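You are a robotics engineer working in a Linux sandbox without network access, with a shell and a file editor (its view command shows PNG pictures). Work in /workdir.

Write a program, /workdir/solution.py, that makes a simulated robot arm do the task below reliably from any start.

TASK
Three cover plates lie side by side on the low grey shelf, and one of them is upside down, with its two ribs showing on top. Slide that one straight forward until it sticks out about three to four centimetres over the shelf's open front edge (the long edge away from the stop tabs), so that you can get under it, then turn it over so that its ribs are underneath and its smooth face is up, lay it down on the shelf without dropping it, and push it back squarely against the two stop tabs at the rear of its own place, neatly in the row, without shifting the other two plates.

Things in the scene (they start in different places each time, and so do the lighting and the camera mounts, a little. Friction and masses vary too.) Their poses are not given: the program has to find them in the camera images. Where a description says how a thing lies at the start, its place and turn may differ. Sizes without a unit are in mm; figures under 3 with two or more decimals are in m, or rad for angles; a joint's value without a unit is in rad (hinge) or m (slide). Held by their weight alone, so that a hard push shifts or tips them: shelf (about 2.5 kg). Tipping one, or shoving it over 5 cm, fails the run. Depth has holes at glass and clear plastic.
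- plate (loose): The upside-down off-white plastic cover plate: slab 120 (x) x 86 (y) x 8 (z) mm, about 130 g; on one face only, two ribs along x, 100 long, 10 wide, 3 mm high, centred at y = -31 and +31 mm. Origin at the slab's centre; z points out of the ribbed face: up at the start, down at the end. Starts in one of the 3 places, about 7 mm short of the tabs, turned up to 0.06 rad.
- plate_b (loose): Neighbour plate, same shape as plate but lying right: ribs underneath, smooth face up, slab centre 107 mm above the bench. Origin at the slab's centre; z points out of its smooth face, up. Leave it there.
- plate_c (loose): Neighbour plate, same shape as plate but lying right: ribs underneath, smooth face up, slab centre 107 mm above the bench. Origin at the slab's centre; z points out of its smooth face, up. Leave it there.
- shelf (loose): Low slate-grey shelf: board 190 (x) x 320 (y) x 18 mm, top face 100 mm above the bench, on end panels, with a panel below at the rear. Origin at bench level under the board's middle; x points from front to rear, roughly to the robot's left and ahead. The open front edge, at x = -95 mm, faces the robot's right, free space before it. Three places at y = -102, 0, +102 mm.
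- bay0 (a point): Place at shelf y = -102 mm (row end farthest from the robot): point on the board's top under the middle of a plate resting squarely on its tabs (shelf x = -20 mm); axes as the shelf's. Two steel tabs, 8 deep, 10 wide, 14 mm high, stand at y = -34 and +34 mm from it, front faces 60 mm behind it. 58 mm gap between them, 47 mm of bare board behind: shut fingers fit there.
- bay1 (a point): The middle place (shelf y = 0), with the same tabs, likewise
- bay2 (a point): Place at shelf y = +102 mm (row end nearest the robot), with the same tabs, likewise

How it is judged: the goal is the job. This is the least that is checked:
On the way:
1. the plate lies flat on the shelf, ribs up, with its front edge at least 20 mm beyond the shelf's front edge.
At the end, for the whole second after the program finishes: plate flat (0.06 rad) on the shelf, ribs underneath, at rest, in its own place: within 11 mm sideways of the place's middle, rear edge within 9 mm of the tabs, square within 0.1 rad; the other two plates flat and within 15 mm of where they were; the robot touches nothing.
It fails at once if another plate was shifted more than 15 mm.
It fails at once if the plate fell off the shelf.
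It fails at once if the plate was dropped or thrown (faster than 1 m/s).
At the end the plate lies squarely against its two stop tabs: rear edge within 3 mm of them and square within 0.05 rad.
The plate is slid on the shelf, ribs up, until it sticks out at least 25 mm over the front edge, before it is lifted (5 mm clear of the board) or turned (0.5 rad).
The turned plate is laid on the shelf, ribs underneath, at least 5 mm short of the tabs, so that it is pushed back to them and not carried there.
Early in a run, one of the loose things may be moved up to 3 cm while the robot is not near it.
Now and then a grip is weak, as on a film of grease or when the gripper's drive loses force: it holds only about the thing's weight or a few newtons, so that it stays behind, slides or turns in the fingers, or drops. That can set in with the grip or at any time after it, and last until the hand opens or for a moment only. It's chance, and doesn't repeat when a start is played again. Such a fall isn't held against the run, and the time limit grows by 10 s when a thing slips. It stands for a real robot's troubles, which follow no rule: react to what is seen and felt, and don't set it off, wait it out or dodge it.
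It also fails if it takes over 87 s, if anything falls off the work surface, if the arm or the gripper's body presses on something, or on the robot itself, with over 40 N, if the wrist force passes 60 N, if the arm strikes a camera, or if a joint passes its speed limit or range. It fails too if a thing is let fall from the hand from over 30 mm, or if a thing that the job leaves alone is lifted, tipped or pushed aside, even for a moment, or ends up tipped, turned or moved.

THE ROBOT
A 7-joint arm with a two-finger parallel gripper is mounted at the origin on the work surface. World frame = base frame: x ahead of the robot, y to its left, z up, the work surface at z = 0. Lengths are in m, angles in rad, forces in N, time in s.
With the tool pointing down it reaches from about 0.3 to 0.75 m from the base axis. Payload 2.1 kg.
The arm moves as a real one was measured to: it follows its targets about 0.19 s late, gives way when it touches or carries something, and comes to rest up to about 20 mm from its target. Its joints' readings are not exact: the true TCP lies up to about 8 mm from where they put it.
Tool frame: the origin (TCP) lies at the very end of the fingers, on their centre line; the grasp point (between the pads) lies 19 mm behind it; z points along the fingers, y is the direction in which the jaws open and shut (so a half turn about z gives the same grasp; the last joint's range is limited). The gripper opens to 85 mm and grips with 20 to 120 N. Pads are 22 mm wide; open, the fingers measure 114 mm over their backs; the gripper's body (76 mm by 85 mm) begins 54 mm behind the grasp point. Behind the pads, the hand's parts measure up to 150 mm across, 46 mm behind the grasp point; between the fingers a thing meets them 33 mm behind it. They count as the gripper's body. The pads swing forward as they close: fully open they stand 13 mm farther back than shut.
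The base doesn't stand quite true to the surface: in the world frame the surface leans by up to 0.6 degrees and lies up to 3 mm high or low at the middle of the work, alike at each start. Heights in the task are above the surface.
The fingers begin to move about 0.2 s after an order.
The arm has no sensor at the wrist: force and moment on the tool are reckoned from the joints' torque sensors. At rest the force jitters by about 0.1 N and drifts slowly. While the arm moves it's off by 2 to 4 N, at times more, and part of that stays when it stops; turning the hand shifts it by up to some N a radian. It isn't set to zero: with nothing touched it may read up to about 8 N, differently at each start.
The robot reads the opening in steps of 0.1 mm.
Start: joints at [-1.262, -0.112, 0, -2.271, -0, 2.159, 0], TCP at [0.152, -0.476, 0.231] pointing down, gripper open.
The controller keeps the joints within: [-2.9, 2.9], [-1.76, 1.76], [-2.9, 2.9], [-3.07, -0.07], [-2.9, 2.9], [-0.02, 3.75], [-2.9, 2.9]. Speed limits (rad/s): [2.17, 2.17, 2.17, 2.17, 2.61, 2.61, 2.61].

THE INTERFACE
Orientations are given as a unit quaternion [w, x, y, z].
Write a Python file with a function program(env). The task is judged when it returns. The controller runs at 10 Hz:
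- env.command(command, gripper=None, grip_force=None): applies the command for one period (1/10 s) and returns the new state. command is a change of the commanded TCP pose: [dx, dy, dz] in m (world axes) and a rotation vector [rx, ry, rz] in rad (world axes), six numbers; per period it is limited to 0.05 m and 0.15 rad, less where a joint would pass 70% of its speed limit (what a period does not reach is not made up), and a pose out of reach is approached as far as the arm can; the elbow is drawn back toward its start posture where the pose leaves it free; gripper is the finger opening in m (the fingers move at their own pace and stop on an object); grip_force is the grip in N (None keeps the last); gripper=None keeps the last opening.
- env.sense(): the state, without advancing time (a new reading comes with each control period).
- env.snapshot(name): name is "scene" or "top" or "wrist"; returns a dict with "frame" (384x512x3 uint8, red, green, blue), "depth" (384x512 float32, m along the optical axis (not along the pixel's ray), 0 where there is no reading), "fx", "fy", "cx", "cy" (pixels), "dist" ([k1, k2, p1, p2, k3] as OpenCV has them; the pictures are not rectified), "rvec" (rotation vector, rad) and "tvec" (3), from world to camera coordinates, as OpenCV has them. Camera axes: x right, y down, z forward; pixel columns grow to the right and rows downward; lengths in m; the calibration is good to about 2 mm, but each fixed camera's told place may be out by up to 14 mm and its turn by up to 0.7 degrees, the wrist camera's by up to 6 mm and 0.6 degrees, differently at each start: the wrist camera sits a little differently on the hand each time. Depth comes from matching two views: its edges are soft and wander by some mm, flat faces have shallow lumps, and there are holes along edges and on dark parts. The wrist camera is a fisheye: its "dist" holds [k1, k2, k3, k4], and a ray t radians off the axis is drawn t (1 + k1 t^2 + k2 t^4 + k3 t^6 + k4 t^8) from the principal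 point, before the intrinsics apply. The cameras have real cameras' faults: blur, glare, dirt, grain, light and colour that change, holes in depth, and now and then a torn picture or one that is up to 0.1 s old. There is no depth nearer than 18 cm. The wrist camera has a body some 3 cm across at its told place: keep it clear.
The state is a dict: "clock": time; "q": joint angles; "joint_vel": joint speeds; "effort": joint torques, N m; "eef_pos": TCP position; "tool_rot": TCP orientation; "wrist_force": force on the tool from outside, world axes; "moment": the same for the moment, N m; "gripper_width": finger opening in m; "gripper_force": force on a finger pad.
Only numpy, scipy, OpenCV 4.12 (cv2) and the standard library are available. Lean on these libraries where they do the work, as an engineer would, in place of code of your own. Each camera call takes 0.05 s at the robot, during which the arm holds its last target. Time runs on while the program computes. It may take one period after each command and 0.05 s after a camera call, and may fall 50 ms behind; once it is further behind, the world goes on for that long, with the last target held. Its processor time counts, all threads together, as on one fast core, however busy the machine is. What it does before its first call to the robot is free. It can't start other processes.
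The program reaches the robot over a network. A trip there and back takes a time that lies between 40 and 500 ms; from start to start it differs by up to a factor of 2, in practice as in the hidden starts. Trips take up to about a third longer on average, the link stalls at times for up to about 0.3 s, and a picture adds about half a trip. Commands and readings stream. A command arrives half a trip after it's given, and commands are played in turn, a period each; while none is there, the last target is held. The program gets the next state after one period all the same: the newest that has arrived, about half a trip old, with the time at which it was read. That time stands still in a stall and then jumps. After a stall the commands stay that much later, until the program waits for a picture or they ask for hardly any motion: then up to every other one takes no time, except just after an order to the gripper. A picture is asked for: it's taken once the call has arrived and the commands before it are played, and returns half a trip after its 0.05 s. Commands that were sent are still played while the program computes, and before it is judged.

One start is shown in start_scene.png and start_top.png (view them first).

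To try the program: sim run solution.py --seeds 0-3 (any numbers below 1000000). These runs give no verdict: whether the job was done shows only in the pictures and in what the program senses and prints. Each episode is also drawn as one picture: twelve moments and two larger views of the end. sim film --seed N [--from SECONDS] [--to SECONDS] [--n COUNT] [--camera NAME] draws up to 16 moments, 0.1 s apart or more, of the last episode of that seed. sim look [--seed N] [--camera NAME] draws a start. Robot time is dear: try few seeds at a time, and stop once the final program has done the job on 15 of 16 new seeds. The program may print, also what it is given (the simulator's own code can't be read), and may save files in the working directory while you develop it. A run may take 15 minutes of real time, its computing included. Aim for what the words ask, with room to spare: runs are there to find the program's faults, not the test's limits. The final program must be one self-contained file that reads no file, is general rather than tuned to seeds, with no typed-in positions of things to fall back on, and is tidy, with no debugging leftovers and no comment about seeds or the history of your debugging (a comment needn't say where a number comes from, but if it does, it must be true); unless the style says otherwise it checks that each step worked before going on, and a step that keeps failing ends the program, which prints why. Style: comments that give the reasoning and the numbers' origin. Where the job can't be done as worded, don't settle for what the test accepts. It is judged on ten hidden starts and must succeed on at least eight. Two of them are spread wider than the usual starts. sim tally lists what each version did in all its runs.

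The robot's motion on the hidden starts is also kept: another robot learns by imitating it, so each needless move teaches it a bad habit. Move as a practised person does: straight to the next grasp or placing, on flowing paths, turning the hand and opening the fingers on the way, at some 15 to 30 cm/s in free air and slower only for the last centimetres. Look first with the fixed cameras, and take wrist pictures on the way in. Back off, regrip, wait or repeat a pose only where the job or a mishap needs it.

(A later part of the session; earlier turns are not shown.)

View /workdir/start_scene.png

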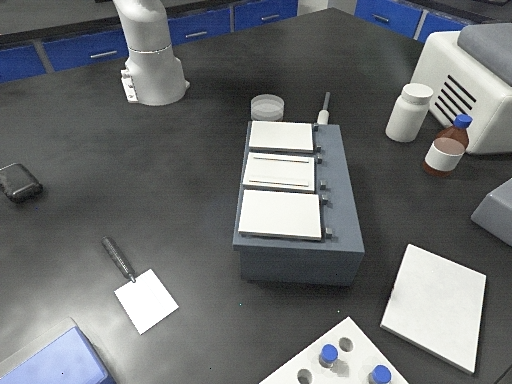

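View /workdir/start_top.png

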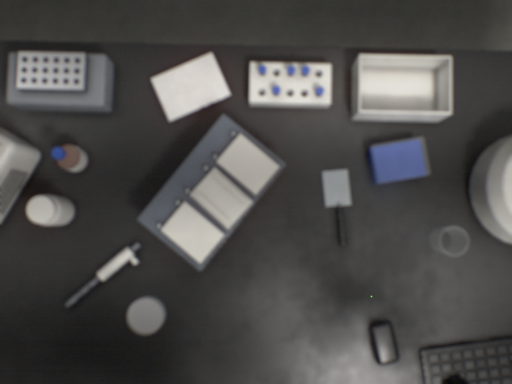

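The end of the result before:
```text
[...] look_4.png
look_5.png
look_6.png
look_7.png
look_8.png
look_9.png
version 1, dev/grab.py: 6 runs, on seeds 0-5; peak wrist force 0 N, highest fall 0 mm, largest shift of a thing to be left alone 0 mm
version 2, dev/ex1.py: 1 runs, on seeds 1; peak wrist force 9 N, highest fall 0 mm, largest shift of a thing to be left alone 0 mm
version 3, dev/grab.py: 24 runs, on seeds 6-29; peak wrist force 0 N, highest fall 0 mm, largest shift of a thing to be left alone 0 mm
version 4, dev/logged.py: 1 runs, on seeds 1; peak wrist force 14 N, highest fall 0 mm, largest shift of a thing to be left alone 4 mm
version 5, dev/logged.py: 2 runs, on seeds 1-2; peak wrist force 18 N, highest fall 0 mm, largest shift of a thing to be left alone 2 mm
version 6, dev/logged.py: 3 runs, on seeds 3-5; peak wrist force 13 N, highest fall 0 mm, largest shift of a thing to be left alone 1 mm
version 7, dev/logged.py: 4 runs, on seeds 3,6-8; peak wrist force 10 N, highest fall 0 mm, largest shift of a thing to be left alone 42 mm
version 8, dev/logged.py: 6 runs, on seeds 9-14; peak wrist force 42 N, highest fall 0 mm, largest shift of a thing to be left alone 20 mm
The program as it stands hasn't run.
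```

```bash
cd /workdir; sed -n 314,590p solution.py
```

View /workdir/pics/film_47_10.png

```bash
cd /workdir; tail -120 dev/runs.txt
```

```text
    x = np.zeros(len(sigma))
    for reach in (5, 3, 2, 2):                  # pixels
        parts = model(x[:-1])
        target, normal, weight, trust = map(np.concatenate, zip(*(edges(pic, *part, reach) for part in parts)))
        visible, weight = ~np.isnan(weight), np.nan_to_num(weight)
        white = np.concatenate([np.full(len(shape[0]), shape is PLATE_OUTLINE) for _, shape in parts])

        def residual(x):
            uv = pic.pixels(np.vstack([apply(frame, shape[0]) for frame, shape in model(x[:-1])]))
            return ((uv - target) * normal).sum(1) + white * x[-1]

        r = residual(x)
        J = np.stack([(residual(x + 0.01 * d) - r) / 0.01 for d in np.diag(sigma)], 1)
        step = np.zeros(len(x))
        for _ in range(4):
            w = trust * weight / (1 + ((r + J @ step) / (0.3 * reach)) ** 2)
            step = -np.linalg.solve(J.T @ (J * w[:, None]) + np.eye(len(x)), J.T @ (w * r) + x / sigma)
        x = x + step * sigma
    good = (np.abs(r + J @ step) < 1.2) & (weight > 0.4)
    cuts = np.cumsum([len(shape[0]) for _, shape in parts])[:-1]
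    shares = [g.sum() / max(v.sum(), 24) for g, v in zip(np.split(good, cuts), np.split(visible, cuts))]
    return [frame for frame, _ in model(x[:-1])], shares


def find_shelf(pic, shelf, faces, reach):
    """The shelf, with plates at `faces` on it, looked for around `shelf`."""
    cloud = pic.cloud(3)
    boxes = [(tuple(f[:3, 3]), PLATE_HALF, False) for f in faces] + [((0, 0, BOARD_Z), BOARD_HALF, True)]
    shelf = search(pic, level(cloud, shelf, faces), boxes, (reach, reach), np.arange(-2, 3) * 0.03, 0.0025)
    return level(cloud, shelf, faces)


def refine(pic, shelf, faces, spreads):
    """Fit the shelf and the plates together: (shelf, faces in its frame, each plate's share).

    spreads gives, per plate, how far it may lie from `faces` (x, y, yaw).
    """
    def model(x):
        top = shelf @ flat(0, 0, BOARD_Z) @ pose(x[:3], x[3:6])
        base = top @ flat(0, 0, -BOARD_Z)
        return [(top, BOARD_OUTLINE)] + [(base @ face @ flat(d[0], d[1], 0, d[2]), PLATE_OUTLINE)
                                         for face, d in zip(faces, x[6:].reshape(-1, 3))]

    frames, shares = fit(pic, model, np.r_[0.004, 0.004, 0.002, 0.005, 0.005, 0.02, np.ravel(spreads)])
    shelf = frames[0] @ flat(0, 0, -BOARD_Z)
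    return shelf, [inv(shelf) @ frame for frame in frames[1:]], shares[1:]


# How far a plate may lie from where it is expected: (x, y, yaw).
LOOSE = (0.004, 0.004, 0.03)
SIDEWAYS = (0.0006, 0.003, 0.01)    # last seen by the scene camera, which is coarse along y
FAIR = (0.0005, 0.0008, 0.004)
KNOWN = (0.0003, 0.0003, 0.002)


def rib_contrast(pic, face):
    """How dark the lines are that run where ribs would be, as a share of the face's brightness."""
    profile = np.median(np.nan_to_num(pic.plan(face, (0.036, 0.0385), 0.0007)), axis=0)
    lines = cv2.morphologyEx(profile[None], cv2.MORPH_BLACKHAT, np.ones((1, 17)))[0]
    return (lines[:30].max() + lines[-30:].max()) / 2 / max(np.median(profile), 1)


def hollow(cloud, face):
    """How far the middle of a plate lies below `face`."""
    p = apply(inv(face), cloud)
    middle = (np.abs(p) < (0.045, 0.018, 0.01)).all(1)
    return -p[middle, 2].mean() if middle.sum() > 10 else 0.0


def fingertip_error(pic, tool):
    """How far the shut fingertips appear from where the told mount puts them (camera frame).

    Gives None unless they stand out clearly against the white plate.
    """
    # Silhouette, traced from wrist pictures: (tool y, tool z, outward normal).
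    sides = [[(y, 0.0, 0, 1) for y in (-0.005, -0.002, 0.002, 0.005)]]
    for s in (-1, 1):
        sides.append([(s * TIP_THICKNESS, z, s, 0) for z in (-0.002, -0.004, -0.006, -0.008)])
        sides.append([(s * y, -0.0095, 0, 1) for y in (0.008, 0.0085, 0.009, 0.0095)])
        sides.append([(s * 0.012, z, s, 0) for z in (-0.016, -0.019, -0.022, -0.025)])
    y, z, ny, nz = np.array(sides).reshape(-1, 4).T
    x = np.full(len(y), -PAD_HALF_WIDTH)
    inner, outer = (pic.pixels(apply(tool, np.c_[x, y + d * ny, z + d * nz])) for d in (-0.0008, 0.0008))
    shifts = np.mgrid[-14:14.1:0.5, -14:14.1:0.5].reshape(2, -1).T      # 6 mm and 0.6 degrees, in pixels
    contrast = pic.sample(outer + shifts[:, None]) - pic.sample(inner + shifts[:, None])
    score = np.sqrt(np.maximum(contrast.reshape(len(shifts), -1, 4).mean(2), 0)).mean(1)
    if score.max() < 3.5:
        return None
    tip = apply(tool, (-PAD_HALF_WIDTH, 0, -0.005))
    told = apply(pic.view, tip)
    ray = pic.rays(pic.pixels(tip) + shifts[score.argmax()])[0]
    return ray * norm(told) / norm(ray) - told


# ---------------------------------------------------------------- moving

# The arm's links as modified Denavit-Hartenberg (a, d, alpha); they reproduce its readings.
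LINKS = [(0, 0.333, 0), (0, 0, -np.pi / 2), (0, 0.316, np.pi / 2), (0.0825, 0, np.pi / 2),
         (-0.0825, 0.384, -np.pi / 2), (0, 0, np.pi / 2), (0.088, 0.107, np.pi / 2)]
HAND_LENGTH = 0.1734    # flange to TCP
# The arm gives way like a spring at the flange in parallel with one at each joint.  These
# stiffnesses explain logged motion well; friction and unbalanced load were fitted to it.
FLANGE_STIFFNESS = np.diag([400, 400, 400, 15, 15, 15])
JOINT_STIFFNESS = np.diag([40, 30, 50, 25, 35, 25, 10])
FRICTION = 0.8 * np.array([0.95, 1.27, 0.65, 1.03, 0.82, 0.68, 0.50])   # N m; 0.8 avoids overshoot
LOAD_TORQUE, LOAD_WEIGHT = np.array([-0.28, -0.25, 0.48, -0.19, -0.10, -0.39, 0.06]), 2.9


def jacobians(q):
    """The Jacobians of the flange and of the TCP."""
    T, frames = np.eye(4), []
    for (a, d, alpha), angle in zip(LINKS, q):
        T = T @ pose((a, 0, 0), (alpha, 0, 0)) @ flat(0, 0, d, angle)
        frames.append(T)
    origins, axes = np.array(frames)[:, :3, 3], np.array(frames)[:, :3, 2]
    return [np.c_[np.cross(axes, apply(T, (0, 0, z)) - origins), axes].T for z in (0, HAND_LENGTH)]


class Arm:
    """Follows paths of hand poses (see hand_pose), making up for friction and sag."""

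    def __init__(self, env):
        self.env = env
        self.state = env.sense()
        self.sent = self.tool
        self.goal = np.r_[self.sent[:3, 3], yaw_of(self.sent) + np.pi / 2, DOWN, 0.0]
        self.offset = np.zeros(6)       # the arm's estimated standing error
        self.trail = None               # recent goals and offsets, lagged as the arm lags
        self.mark_arrived()
        self.late = 0.0                 # periods by which stalls have delayed the commands
        self.opening = None

    @property
    def tool(self):
        T = pose(self.state["eef_pos"])
        T[:3, :3] = Rotation.from_quat(np.roll(self.state["tool_rot"], -1)).as_matrix()
        return T

    def picture(self, name):
        pic = Picture(self.env.snapshot(name), fisheye=name == "wrist")
        self.state, self.late = self.env.sense(), 0.0
        self.mark_arrived()
        return pic

    def mark_arrived(self):
        self.trail = [np.r_[self.goal, self.offset]] * 10

    def step(self, goal, free=None):
        """One period toward `goal`.  `free` projects out directions in which contact is expected."""
        before = self.state
        J_flange, J = jacobians(before["q"])
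        # Lead the target by just enough to overcome each joint's friction in the direction it
        # still has to go: toward the goal, and along with the controller's drift of the elbow.
        J_inv = np.linalg.pinv(J)
        drift = (np.eye(7) - J_inv @ J) @ before["joint_vel"]
        to_go = J_inv @ difference(hand_pose(goal), self.tool) + 0.35 * drift
        torque = FRICTION * np.clip(to_go / 0.006, -1, 1) + LOAD_TORQUE + LOAD_WEIGHT * J_flange[2]
        lead = np.linalg.solve(J_flange.T @ FLANGE_STIFFNESS @ J_flange + JOINT_STIFFNESS, torque)
        change = difference(displaced(hand_pose(goal), J @ lead - self.offset), self.sent)
        change /= max(1, norm(change[:3]) / 0.049, norm(change[3:]) / 0.149)    # the controller's limits
        self.state = self.env.command(change, self.opening, GRIP_FORCE)
        self.sent, self.goal = displaced(self.sent, change), np.array(goal, float)
        self.trail = self.trail[1:] + [self.trail[-1] + 0.55 * (np.r_[goal, self.offset] - self.trail[-1])]

        elapsed = self.state["clock"] - before["clock"]
        if elapsed < 0.3 * PERIOD:      # the link has stalled: this reading is not news
            self.late = min(self.late + 1, 4)
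            return
        # Compare the hand with where it should be by now, about two periods down the
        # trail.  The delay is not known exactly, so the kindest one counts, and fast
        # motion, where it matters most, counts little.
        tool, errors = self.tool, []
        for delay in np.arange(2.0, 3.1 + self.late, 0.5):
            due = (self.trail[-1 - int(np.floor(delay))] + self.trail[-1 - int(np.ceil(delay))]) / 2
            error = difference(tool, hand_pose(due[:6]))
            errors.append((norm(error[:3]) + 0.2 * norm(error[3:]), error + due[6:] - self.offset))
        update = min(errors, key=lambda e: e[0])[1]
        if free is not None:
            update = free @ update
        pace = (self.trail[-3] - self.trail[-4]) / PERIOD
        self.offset += 0.2 / (1 + (norm(pace[:3]) / 0.12) ** 2 + (norm(pace[3:5]) / 0.4) ** 2) * update
        self.offset = np.clip(self.offset, [-0.025] * 3 + [-0.06] * 3, [0.025] * 3 + [0.06] * 3)

    def path(self, legs):
        """Poses, one per period, through legs of (pose, speed), with corners rounded off."""
        points = np.array([self.goal] + [h for h, _ in legs])
        change = np.diff(points, axis=0)
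        # Pitch and yaw swing the whole arm; roll turns only the last joint and may go faster.
        durations = np.max([norm(change[:, :3], axis=1) / [speed for _, speed in legs],
                            norm(change[:, 3:5], axis=1) / 0.7, np.abs(change[:, 5]) / 1.25], 0)
        times = np.r_[0, np.cumsum(durations + 1e-6)]
        window = np.hanning(7)[1:-1] / np.hanning(7).sum()
        t = np.arange(-3, np.ceil(times[-1] / PERIOD) + 5) * PERIOD
        return np.array([np.convolve(np.interp(t, times, column), window, "valid") for column in points.T]).T

    def move(self, *legs):
        for goal in self.path(legs):
            self.step(goal)

    def settle(self, tolerance, periods):
        """Let the lagging hand arrive."""
        for _ in range(periods):
            error = difference(self.tool, hand_pose(self.goal))
            if norm(error[:3]) < tolerance and norm(error[3:]) < 8 * tolerance:
                break
            self.step(self.goal)

    def feel(self, legs, direction, window):
        """Follow legs that end slowly along `direction`; stop at a touch within `window` of the end.

        Joint friction makes a touch show at once as a step of about 3 N, and the soft arm
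        (0.5 N per mm) keeps the force small while the stop takes effect.
        """
        end = legs[-1][0][:3]
        free = np.eye(6) - np.outer(np.r_[direction, 0, 0, 0], np.r_[direction, 0, 0, 0])
        path = self.path(legs)
        forces, places = [], []
        for goal in list(path) + [path[-1]] * 4:
            before = self.state["clock"]
            self.step(goal, free if (end - goal[:3]) @ direction < window else None)
            if self.state["clock"] - before < 0.3 * PERIOD:
                continue
            forces.append(-self.state["wrist_force"] @ direction)
            places.append((end - self.state["eef_pos"]) @ direction)
            if len(forces) < 5:
                continue
            rise = forces[-1] - np.median(forces[-12:-2])
            stopped = places[-2] - places[-1] < 0.4 * TOUCH * PERIOD
            if rise > 15 or (places[-1] < window and rise > (2.2 if stopped else 4.5)):
                self.goal[:3] += direction * ((self.state["eef_pos"] - self.goal[:3]) @ direction)
                self.mark_arrived()
                return True
        return False

    def grip(self, opening):
        """Set the fingers and wait for them, without correcting against what they touch."""
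        self.opening = opening
        for count in range(15):
            before = self.state
            self.step(self.goal, np.zeros((6, 6)))
            width = self.state["gripper_width"]
            fresh = self.state["clock"] - before["clock"] > 0.3 * PERIOD
            held = fresh and count > 3 and width < 0.02 and abs(width - before["gripper_width"]) < 0.0004
            if abs(width - opening) < 0.006 or (held and opening == 0):
                break


# ---------------------------------------------------------------- the job

class Job:
    def __init__(self, env):
        self.arm = Arm(env)
        self.shelf = None       # where the shelf is for the arm's readings, near the hand's posture
        self.slope = 0.0        # the hand's pitch that is parallel to the board
        self.seen = {}          # where it is for each fixed camera, whose errors are different
        self.faces = None       # the three plates' upper faces in the shelf's frame
        self.bay = None
        self.ribs_up = True
        self.rib_mark = None    # how strongly its ribs show in this light
        self.told_mount = self.arm.picture("wrist").view @ self.arm.tool    # exact only at rest
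        self.mount = np.zeros(3)    # correction of the wrist camera's told place
        self.side = 0.0             # roll of the next grasp: 0 or pi

    @property
    def plate(self):
        """x, y and yaw of the plate in the shelf's frame."""
        face = self.faces[self.bay]
        return face[0, 3], face[1, 3], yaw_of(face)

    @property
    def overhang(self):
        x, _, yaw = self.plate
        return FRONT_X - (x - PLATE_HALF[0] * np.cos(yaw))

    def at(self, x, y, z, pitch=0.0, roll=0.0, yaw=0.0):
        """A hand pose given in the shelf's frame."""
        return np.r_[apply(self.shelf, (x, y, z)), yaw_of(self.shelf) + yaw, self.slope + pitch, roll]
```

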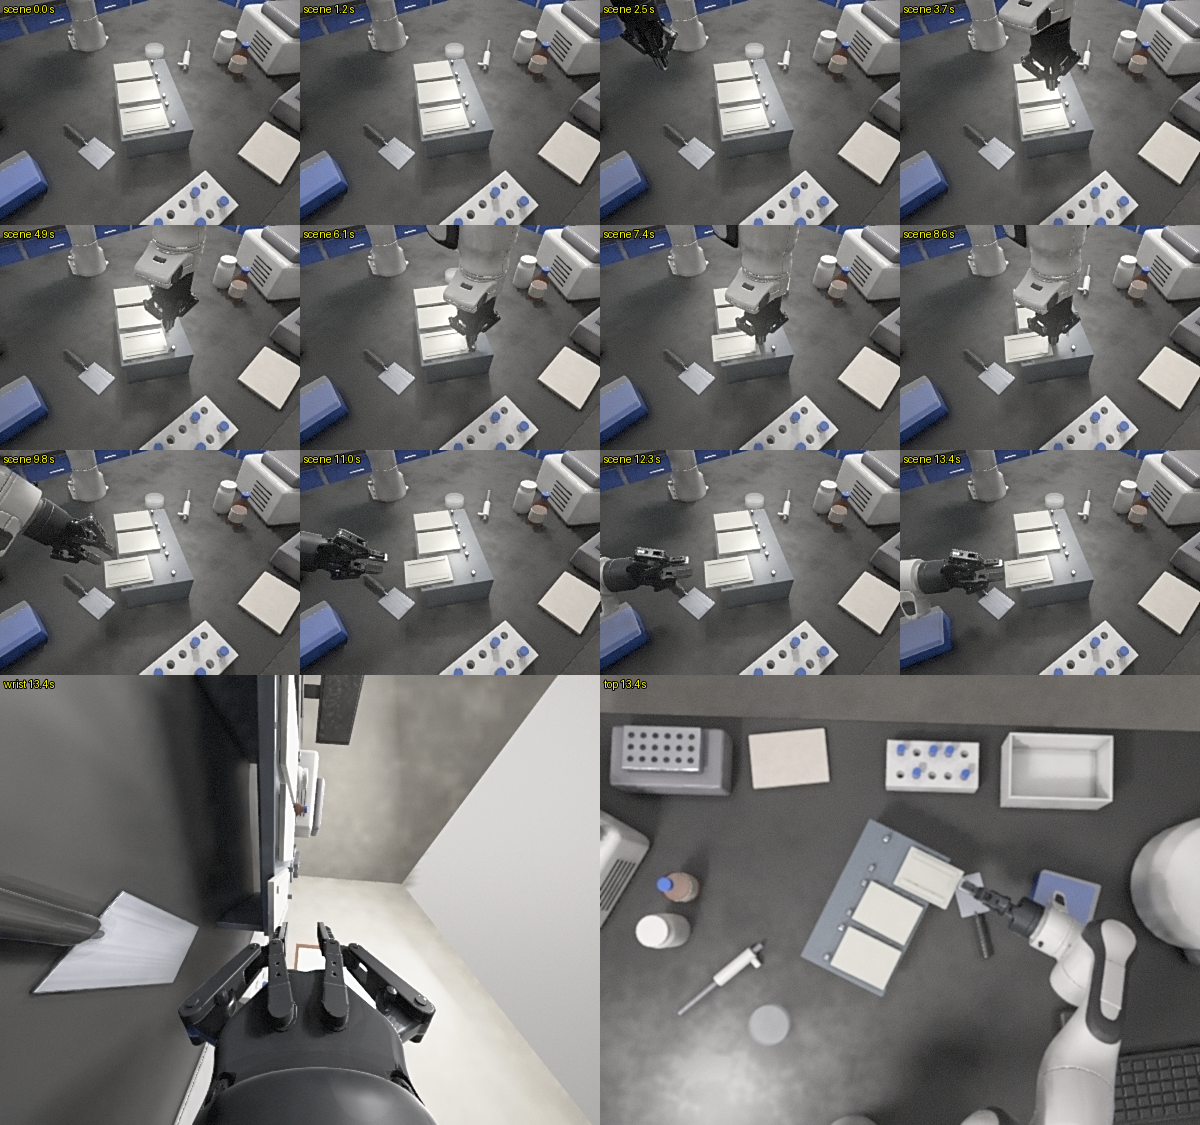

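```text
    18.3 look_from_scene bay 0 S (536.3 -41.2 -6.3 1.135) P (-69.0 -99.9 123.9 -0.037) dn [0.89 0.96 1.  ] 
    19.5    feel True [-102.6 -106.3  107.3] w 6.7 f 61.2
    20.0    grip None [-104.5 -106.4  110.5] w 34.7 f 0.0
    22.3 look_from_scene bay 0 S (536.3 -41.2 -6.3 1.135) P (-69.0 -100.2 111.0 0.002) dn [1. 1. 1.] 
    22.6 look_from_front bay 0 S (540.0 -39.1 -5.4 1.136) P (-69.0 -100.2 111.0 0.002) dn [1. 1. 1.] 
    24.9    feel True [ -78.3 -102.   115.7] w 36.0 f 1.8
    25.8 look_from_scene bay 0 S (540.0 -39.1 -5.4 1.136) P (-20.0 -100.9 111.0 0.001) dn [1. 1. 1.] 
    The plate lies ribs down against its tabs.
    /workdir/data/r_219808_611.pkl
seed 3 drawn, picture: /workdir/pics/film_41_3.png
seed 6 drawn, picture: /workdir/pics/film_41_6.png
seed 7 drawn, picture: /workdir/pics/film_41_7.png
seed 8 drawn, picture: /workdir/pics/film_41_8.png
4 run
seed 9: ran (26.76 s, 0.44 s of it while the program computed)
  peaks (forces smoothed over 0.04 s; joint_speed as a share of its limit): {'wrist_N': 9.29, 'joint_speed': 0.49}
  printed:
    0.5 first_look bay 1 S (539.4 26.9 1.2 1.168) P (-25.4 1.6 108.0 0.050) up [1. 1. 1.] 
    3.8 look_from_above bay 1 S (553.8 18.0 0.4 1.182) P (-26.0 2.7 108.0 0.051) up [1. 1.] [ 3.2  2.8 -0.6]
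    6.2    feel True [ 51.3   3.5 101.5] w -0.0 f 3.8
    8.3 look_after_slide bay 1 S (552.9 18.2 1.9 1.182) P (-69.9 8.2 108.0 -0.004) up [1. 1.] [3.3 3.2 1.1]
    11.0 look_from_front bay 1 S (539.6 20.7 -5.2 1.191) P (-70.0 8.4 108.0 -0.006) up [0.25 1.   1.  ] 
    13.9    grip None [-104.4    8.4  106.7] w 6.6 f 61.6
    17.8 look_from_fixed bay 1 S (539.6 20.7 -5.2 1.191) P (-68.2 3.8 125.0 0.000) dn [0.96 1.   1.  ] 
    19.2    feel True [-103.1   -3.   107.7] w 6.6 f 61.6
    19.7    grip None [-103.    -5.9  111.1] w 33.6 f 0.0
    21.9 look_from_fixed bay 1 S (539.6 20.7 -5.2 1.191) P (-68.7 -1.0 111.0 -0.000) dn [1. 1. 1.] 
    22.2 look_from_front bay 1 S (542.6 23.3 -3.6 1.188) P (-68.7 -0.6 111.0 -0.001) dn [0.98 1.   0.96] 
    24.4    feel True [-76.8   0.4 115.9] w 36.0 f 1.0
    25.3 look_from_fixed bay 1 S (542.6 23.3 -3.6 1.188) P (-19.0 0.5 111.0 0.005) dn [1. 1. 1.] 
    The plate lies ribs down against its tabs.
    /workdir/data/r_219912_806.pkl
seed 10: stopped at 13.43 s: the arm or the gripper's body pressed on something with over 40 N (gripper body/arm wrist3 on tip_box_c1) (13.43 s, 0.27 s of it while the program computed)
  peaks (forces smoothed over 0.04 s; joint_speed as a share of its limit): {'wrist_N': 41.87, 'joint_speed': 0.41}
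  printed:
    0.5 first_look bay 0 S (531.2 -25.5 -0.9 1.130) P (-27.6 -103.9 108.0 0.000) up [1.   0.98 1.  ] 
    3.9 look_from_above bay 0 S (535.2 -46.6 -5.1 1.148) P (-27.8 -104.1 108.0 0.002) up [1. 1. 1.] [-3.2  4.4 -0.6]
    6.0    feel True [  48.3 -106.1  107.1] w -0.0 f 3.6
    8.2 look_after_slide bay 0 S (531.1 -44.9 2.0 1.148) P (-71.9 -104.8 108.0 -0.017) up [0.71 1.  ] [-3.   6.3  7.6]
    10.9 look_from_front bay 0 S (519.7 -41.5 -6.4 1.155) P (-71.4 -103.4 108.0 -0.016) up [1.   1.   0.95] 
    /workdir/data/r_219912_308.pkl
seed 11: ran (26.05 s, 0.36 s of it while the program computed)
  peaks (forces smoothed over 0.04 s; joint_speed as a share of its limit): {'wrist_N': 10.67, 'joint_speed': 0.5}
  printed:
    0.5 first_look bay 2 S (559.5 -32.8 -5.7 0.913) P (-27.6 103.4 108.0 -0.041) up [1. 1. 1.] 
    3.7 look_from_above bay 2 S (574.5 -30.7 -3.4 0.923) P (-27.2 101.8 108.0 -0.045) up [1.] [ 2.2  5.7 -1.1]
    5.8    feel True [ 50.4  99.1 105.3] w 0.0 f 1.9
    7.9 look_after_slide bay 2 S (571.7 -28.9 2.0 0.923) P (-69.5 99.1 108.0 0.004) up [0.91] [2.5 7.1 5. ]
    10.4 look_from_front bay 2 S (554.9 -28.1 -3.2 0.948) P (-69.5 100.1 108.0 0.005) up [0.   0.29 0.78] 
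    13.0    grip None [-104.1   98.6  107. ] w 6.3 f 62.2
    16.9 look_from_fixed bay 2 S (554.9 -28.1 -3.2 0.948) P (-71.9 103.4 124.7 0.014) dn [0.91 0.66 1.  ] 
    18.3    feel True [-103.5  100.7  106.9] w 6.3 f 62.3
    18.8    grip None [-102.5  100.5  109.7] w 34.5 f 0.0
    21.0 look_from_fixed bay 2 S (554.9 -28.1 -3.2 0.948) P (-70.0 100.7 111.0 0.002) dn [1. 1. 1.] 
    21.3 look_from_front bay 2 S (561.8 -21.7 -1.7 0.924) P (-70.0 99.7 111.0 0.002) dn [0.95 1.   1.  ] 
    23.7    feel True [-78.5 104.2 116.2] w 36.0 f 1.7
    24.6 look_from_fixed bay 2 S (561.8 -21.7 -1.7 0.924) P (-20.1 102.9 111.0 -0.001) dn [1. 1. 1.] 
    The plate lies ribs down against its tabs.
    /workdir/data/r_219912_355.pkl
seed 12: ran (28.32 s, 0.46 s of it while the program computed)
  peaks (forces smoothed over 0.04 s; joint_speed as a share of its limit): {'wrist_N': 9.14, 'joint_speed': 0.51}
  printed:
    0.7 first_look bay 1 S (575.1 55.6 -11.7 0.960) P (-27.5 -0.8 108.0 -0.054) up [1. 1. 1.] 
    4.4 look_from_above bay 1 S (579.2 48.1 2.2 0.971) P (-27.6 -1.5 108.0 -0.049) up [1. 1.] [ 1.   2.2 -0.4]
    6.7    feel True [50.7 -3.5 99.7] w -0.0 f 3.9
    8.8 look_after_slide bay 1 S (579.3 48.0 2.0 0.971) P (-71.5 -2.4 108.0 -0.002) up [0.84 1.  ] [ 0.9  2.1 -0.7]
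    11.7 look_from_front bay 1 S (566.9 51.8 -5.0 0.977) P (-71.2 -2.3 108.0 -0.002) up [0.54 1.   1.  ] 
    15.0    grip None [-103.8   -2.1  107.3] w 6.7 f 60.5
    18.9 look_from_fixed bay 1 S (566.9 51.8 -5.0 0.977) P (-69.9 -0.5 127.3 -0.034) dn [0.96 1.   1.  ] 
    20.0    feel True [-103.1   -1.7  108.9] w 6.7 f 60.6
    20.6    grip None [-102.9   -3.7  110.5] w 35.8 f 0.0
    22.9 look_from_fixed bay 1 S (566.9 51.8 -5.0 0.977) P (-69.7 -1.6 111.0 0.001) dn [1. 1. 1.] 
    23.2 look_from_front bay 1 S (565.9 54.3 -1.5 0.989) P (-69.5 -2.0 111.0 0.003) dn [1.   1.   0.98] 
    25.8    feel True [-74.1   2.7 116. ] w 36.0 f 1.5
    26.9 look_from_fixed bay 1 S (565.9 54.3 -1.5 0.989) P (-19.5 1.2 111.0 -0.002) dn [1. 1. 1.] 
    The plate lies ribs down against its tabs.
    /workdir/data/r_219912_173.pkl
seed 13: ran (28.2 s, 0.41 s of it while the program computed)
  peaks (forces smoothed over 0.04 s; joint_speed as a share of its limit): {'wrist_N': 9.29, 'joint_speed': 0.5}
  printed:
    0.6 first_look bay 1 S (611.7 53.9 -2.9 0.986) P (-27.9 1.8 108.0 -0.061) up [1.   1.   0.95] 
    4.2 look_from_above bay 1 S (621.6 46.7 1.0 1.002) P (-28.1 2.7 108.0 -0.061) up [1. 1.] [ 4.1  3.8 -0.9]
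    6.6    feel True [ 50.3   0.5 100.9] w 0.0 f 3.2
    8.8 look_after_slide bay 1 S (621.1 47.0 1.9 1.002) P (-73.0 1.4 108.0 0.012) up [1. 1.] [4.2 4.  0.2]
    11.6 look_from_front bay 1 S (608.5 51.7 -5.3 1.014) P (-72.9 1.7 108.0 0.014) up [0.54 0.98 0.98] 
    14.7    grip None [-104.1    0.1  107.1] w 6.8 f 59.8
    18.7 look_from_fixed bay 1 S (608.5 51.7 -5.3 1.014) P (-73.0 0.2 126.9 -0.015) dn [0.96 1.   1.  ] 
    19.9    feel True [-102.8   -0.7  108.5] w 6.8 f 59.9
    20.4    grip None [-102.6   -4.   111.7] w 36.0 f 0.0
    22.8 look_from_fixed bay 1 S (608.5 51.7 -5.3 1.014) P (-71.0 -2.2 111.0 0.001) dn [1.   1.   0.95] 
    23.1 look_from_front bay 1 S (610.0 52.1 -1.8 1.008) P (-70.8 -1.7 111.0 0.001) dn [1.   1.   0.91] 
    25.7    feel True [-75.6   1.7 116.2] w 36.0 f 1.6
    26.8 look_from_fixed bay 1 S (610.0 52.1 -1.8 1.008) P (-19.3 -1.1 111.0 -0.003) dn [1.   1.   0.95] 
    The plate lies ribs down against its tabs.
    /workdir/data/r_219925_803.pkl
seed 14: ran (26.68 s, 0.56 s of it while the program computed)
  peaks (forces smoothed over 0.04 s; joint_speed as a share of its limit): {'wrist_N': 8.01, 'joint_speed': 0.5}
  printed:
    0.5 first_look bay 0 S (518.8 45.4 -0.7 1.207) P (-26.3 -100.7 108.0 0.026) up [1. 1. 1.] 
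    3.8 look_from_above bay 0 S (529.3 32.0 -1.5 1.207) P (-26.8 -102.5 108.0 0.029) up [1. 1. 1.] [ 2.2  5.1 -1. ]
    6.0    feel True [  51.1 -102.6  103.5] w -0.0 f 2.9
    8.0 look_after_slide bay 0 S (527.1 32.6 2.0 1.207) P (-71.5 -100.0 108.0 -0.004) up [0.88 1.  ] [2.4 6.  3. ]
    10.7 look_from_front bay 0 S (514.6 34.8 -6.6 1.216) P (-71.1 -99.5 108.0 -0.004) up [1. 1. 1.] 
    13.7    grip None [-104.1  -99.8  107.3] w 6.5 f 62.5
    17.5 look_from_fixed bay 0 S (514.6 34.8 -6.6 1.216) P (-68.4 -97.2 127.7 -0.010) dn [0.95 1.   1.  ] 
    18.9    feel True [-103.3 -107.   108.1] w 6.5 f 62.5
    19.4    grip None [-103.5 -109.6  110.8] w 34.6 f 0.0
    21.8 look_from_fixed bay 0 S (514.6 34.8 -6.6 1.216) P (-68.7 -103.6 111.0 -0.005) dn [1. 1. 1.] 
    22.0 look_from_front bay 0 S (516.9 38.0 -4.6 1.221) P (-68.5 -105.5 111.0 -0.003) dn [1. 1. 1.] 
    24.4    feel True [-77.1 -99.2 116.2] w 36.0 f 1.3
    25.2 look_from_fixed bay 0 S (516.9 38.0 -4.6 1.221) P (-19.3 -100.1 111.0 0.002) dn [1. 1. 1.] 
    The plate lies ribs down against its tabs.
    /workdir/data/r_219934_919.pkl
seed 9 drawn, picture: /workdir/pics/film_47_9.png
seed 10 drawn, picture: /workdir/pics/film_47_10.png
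seed 11 drawn, picture: /workdir/pics/film_47_11.png
seed 12 drawn, picture: /workdir/pics/film_47_12.png
seed 13 drawn, picture: /workdir/pics/film_47_13.png
seed 14 drawn, picture: /workdir/pics/film_47_14.png
6 run
```

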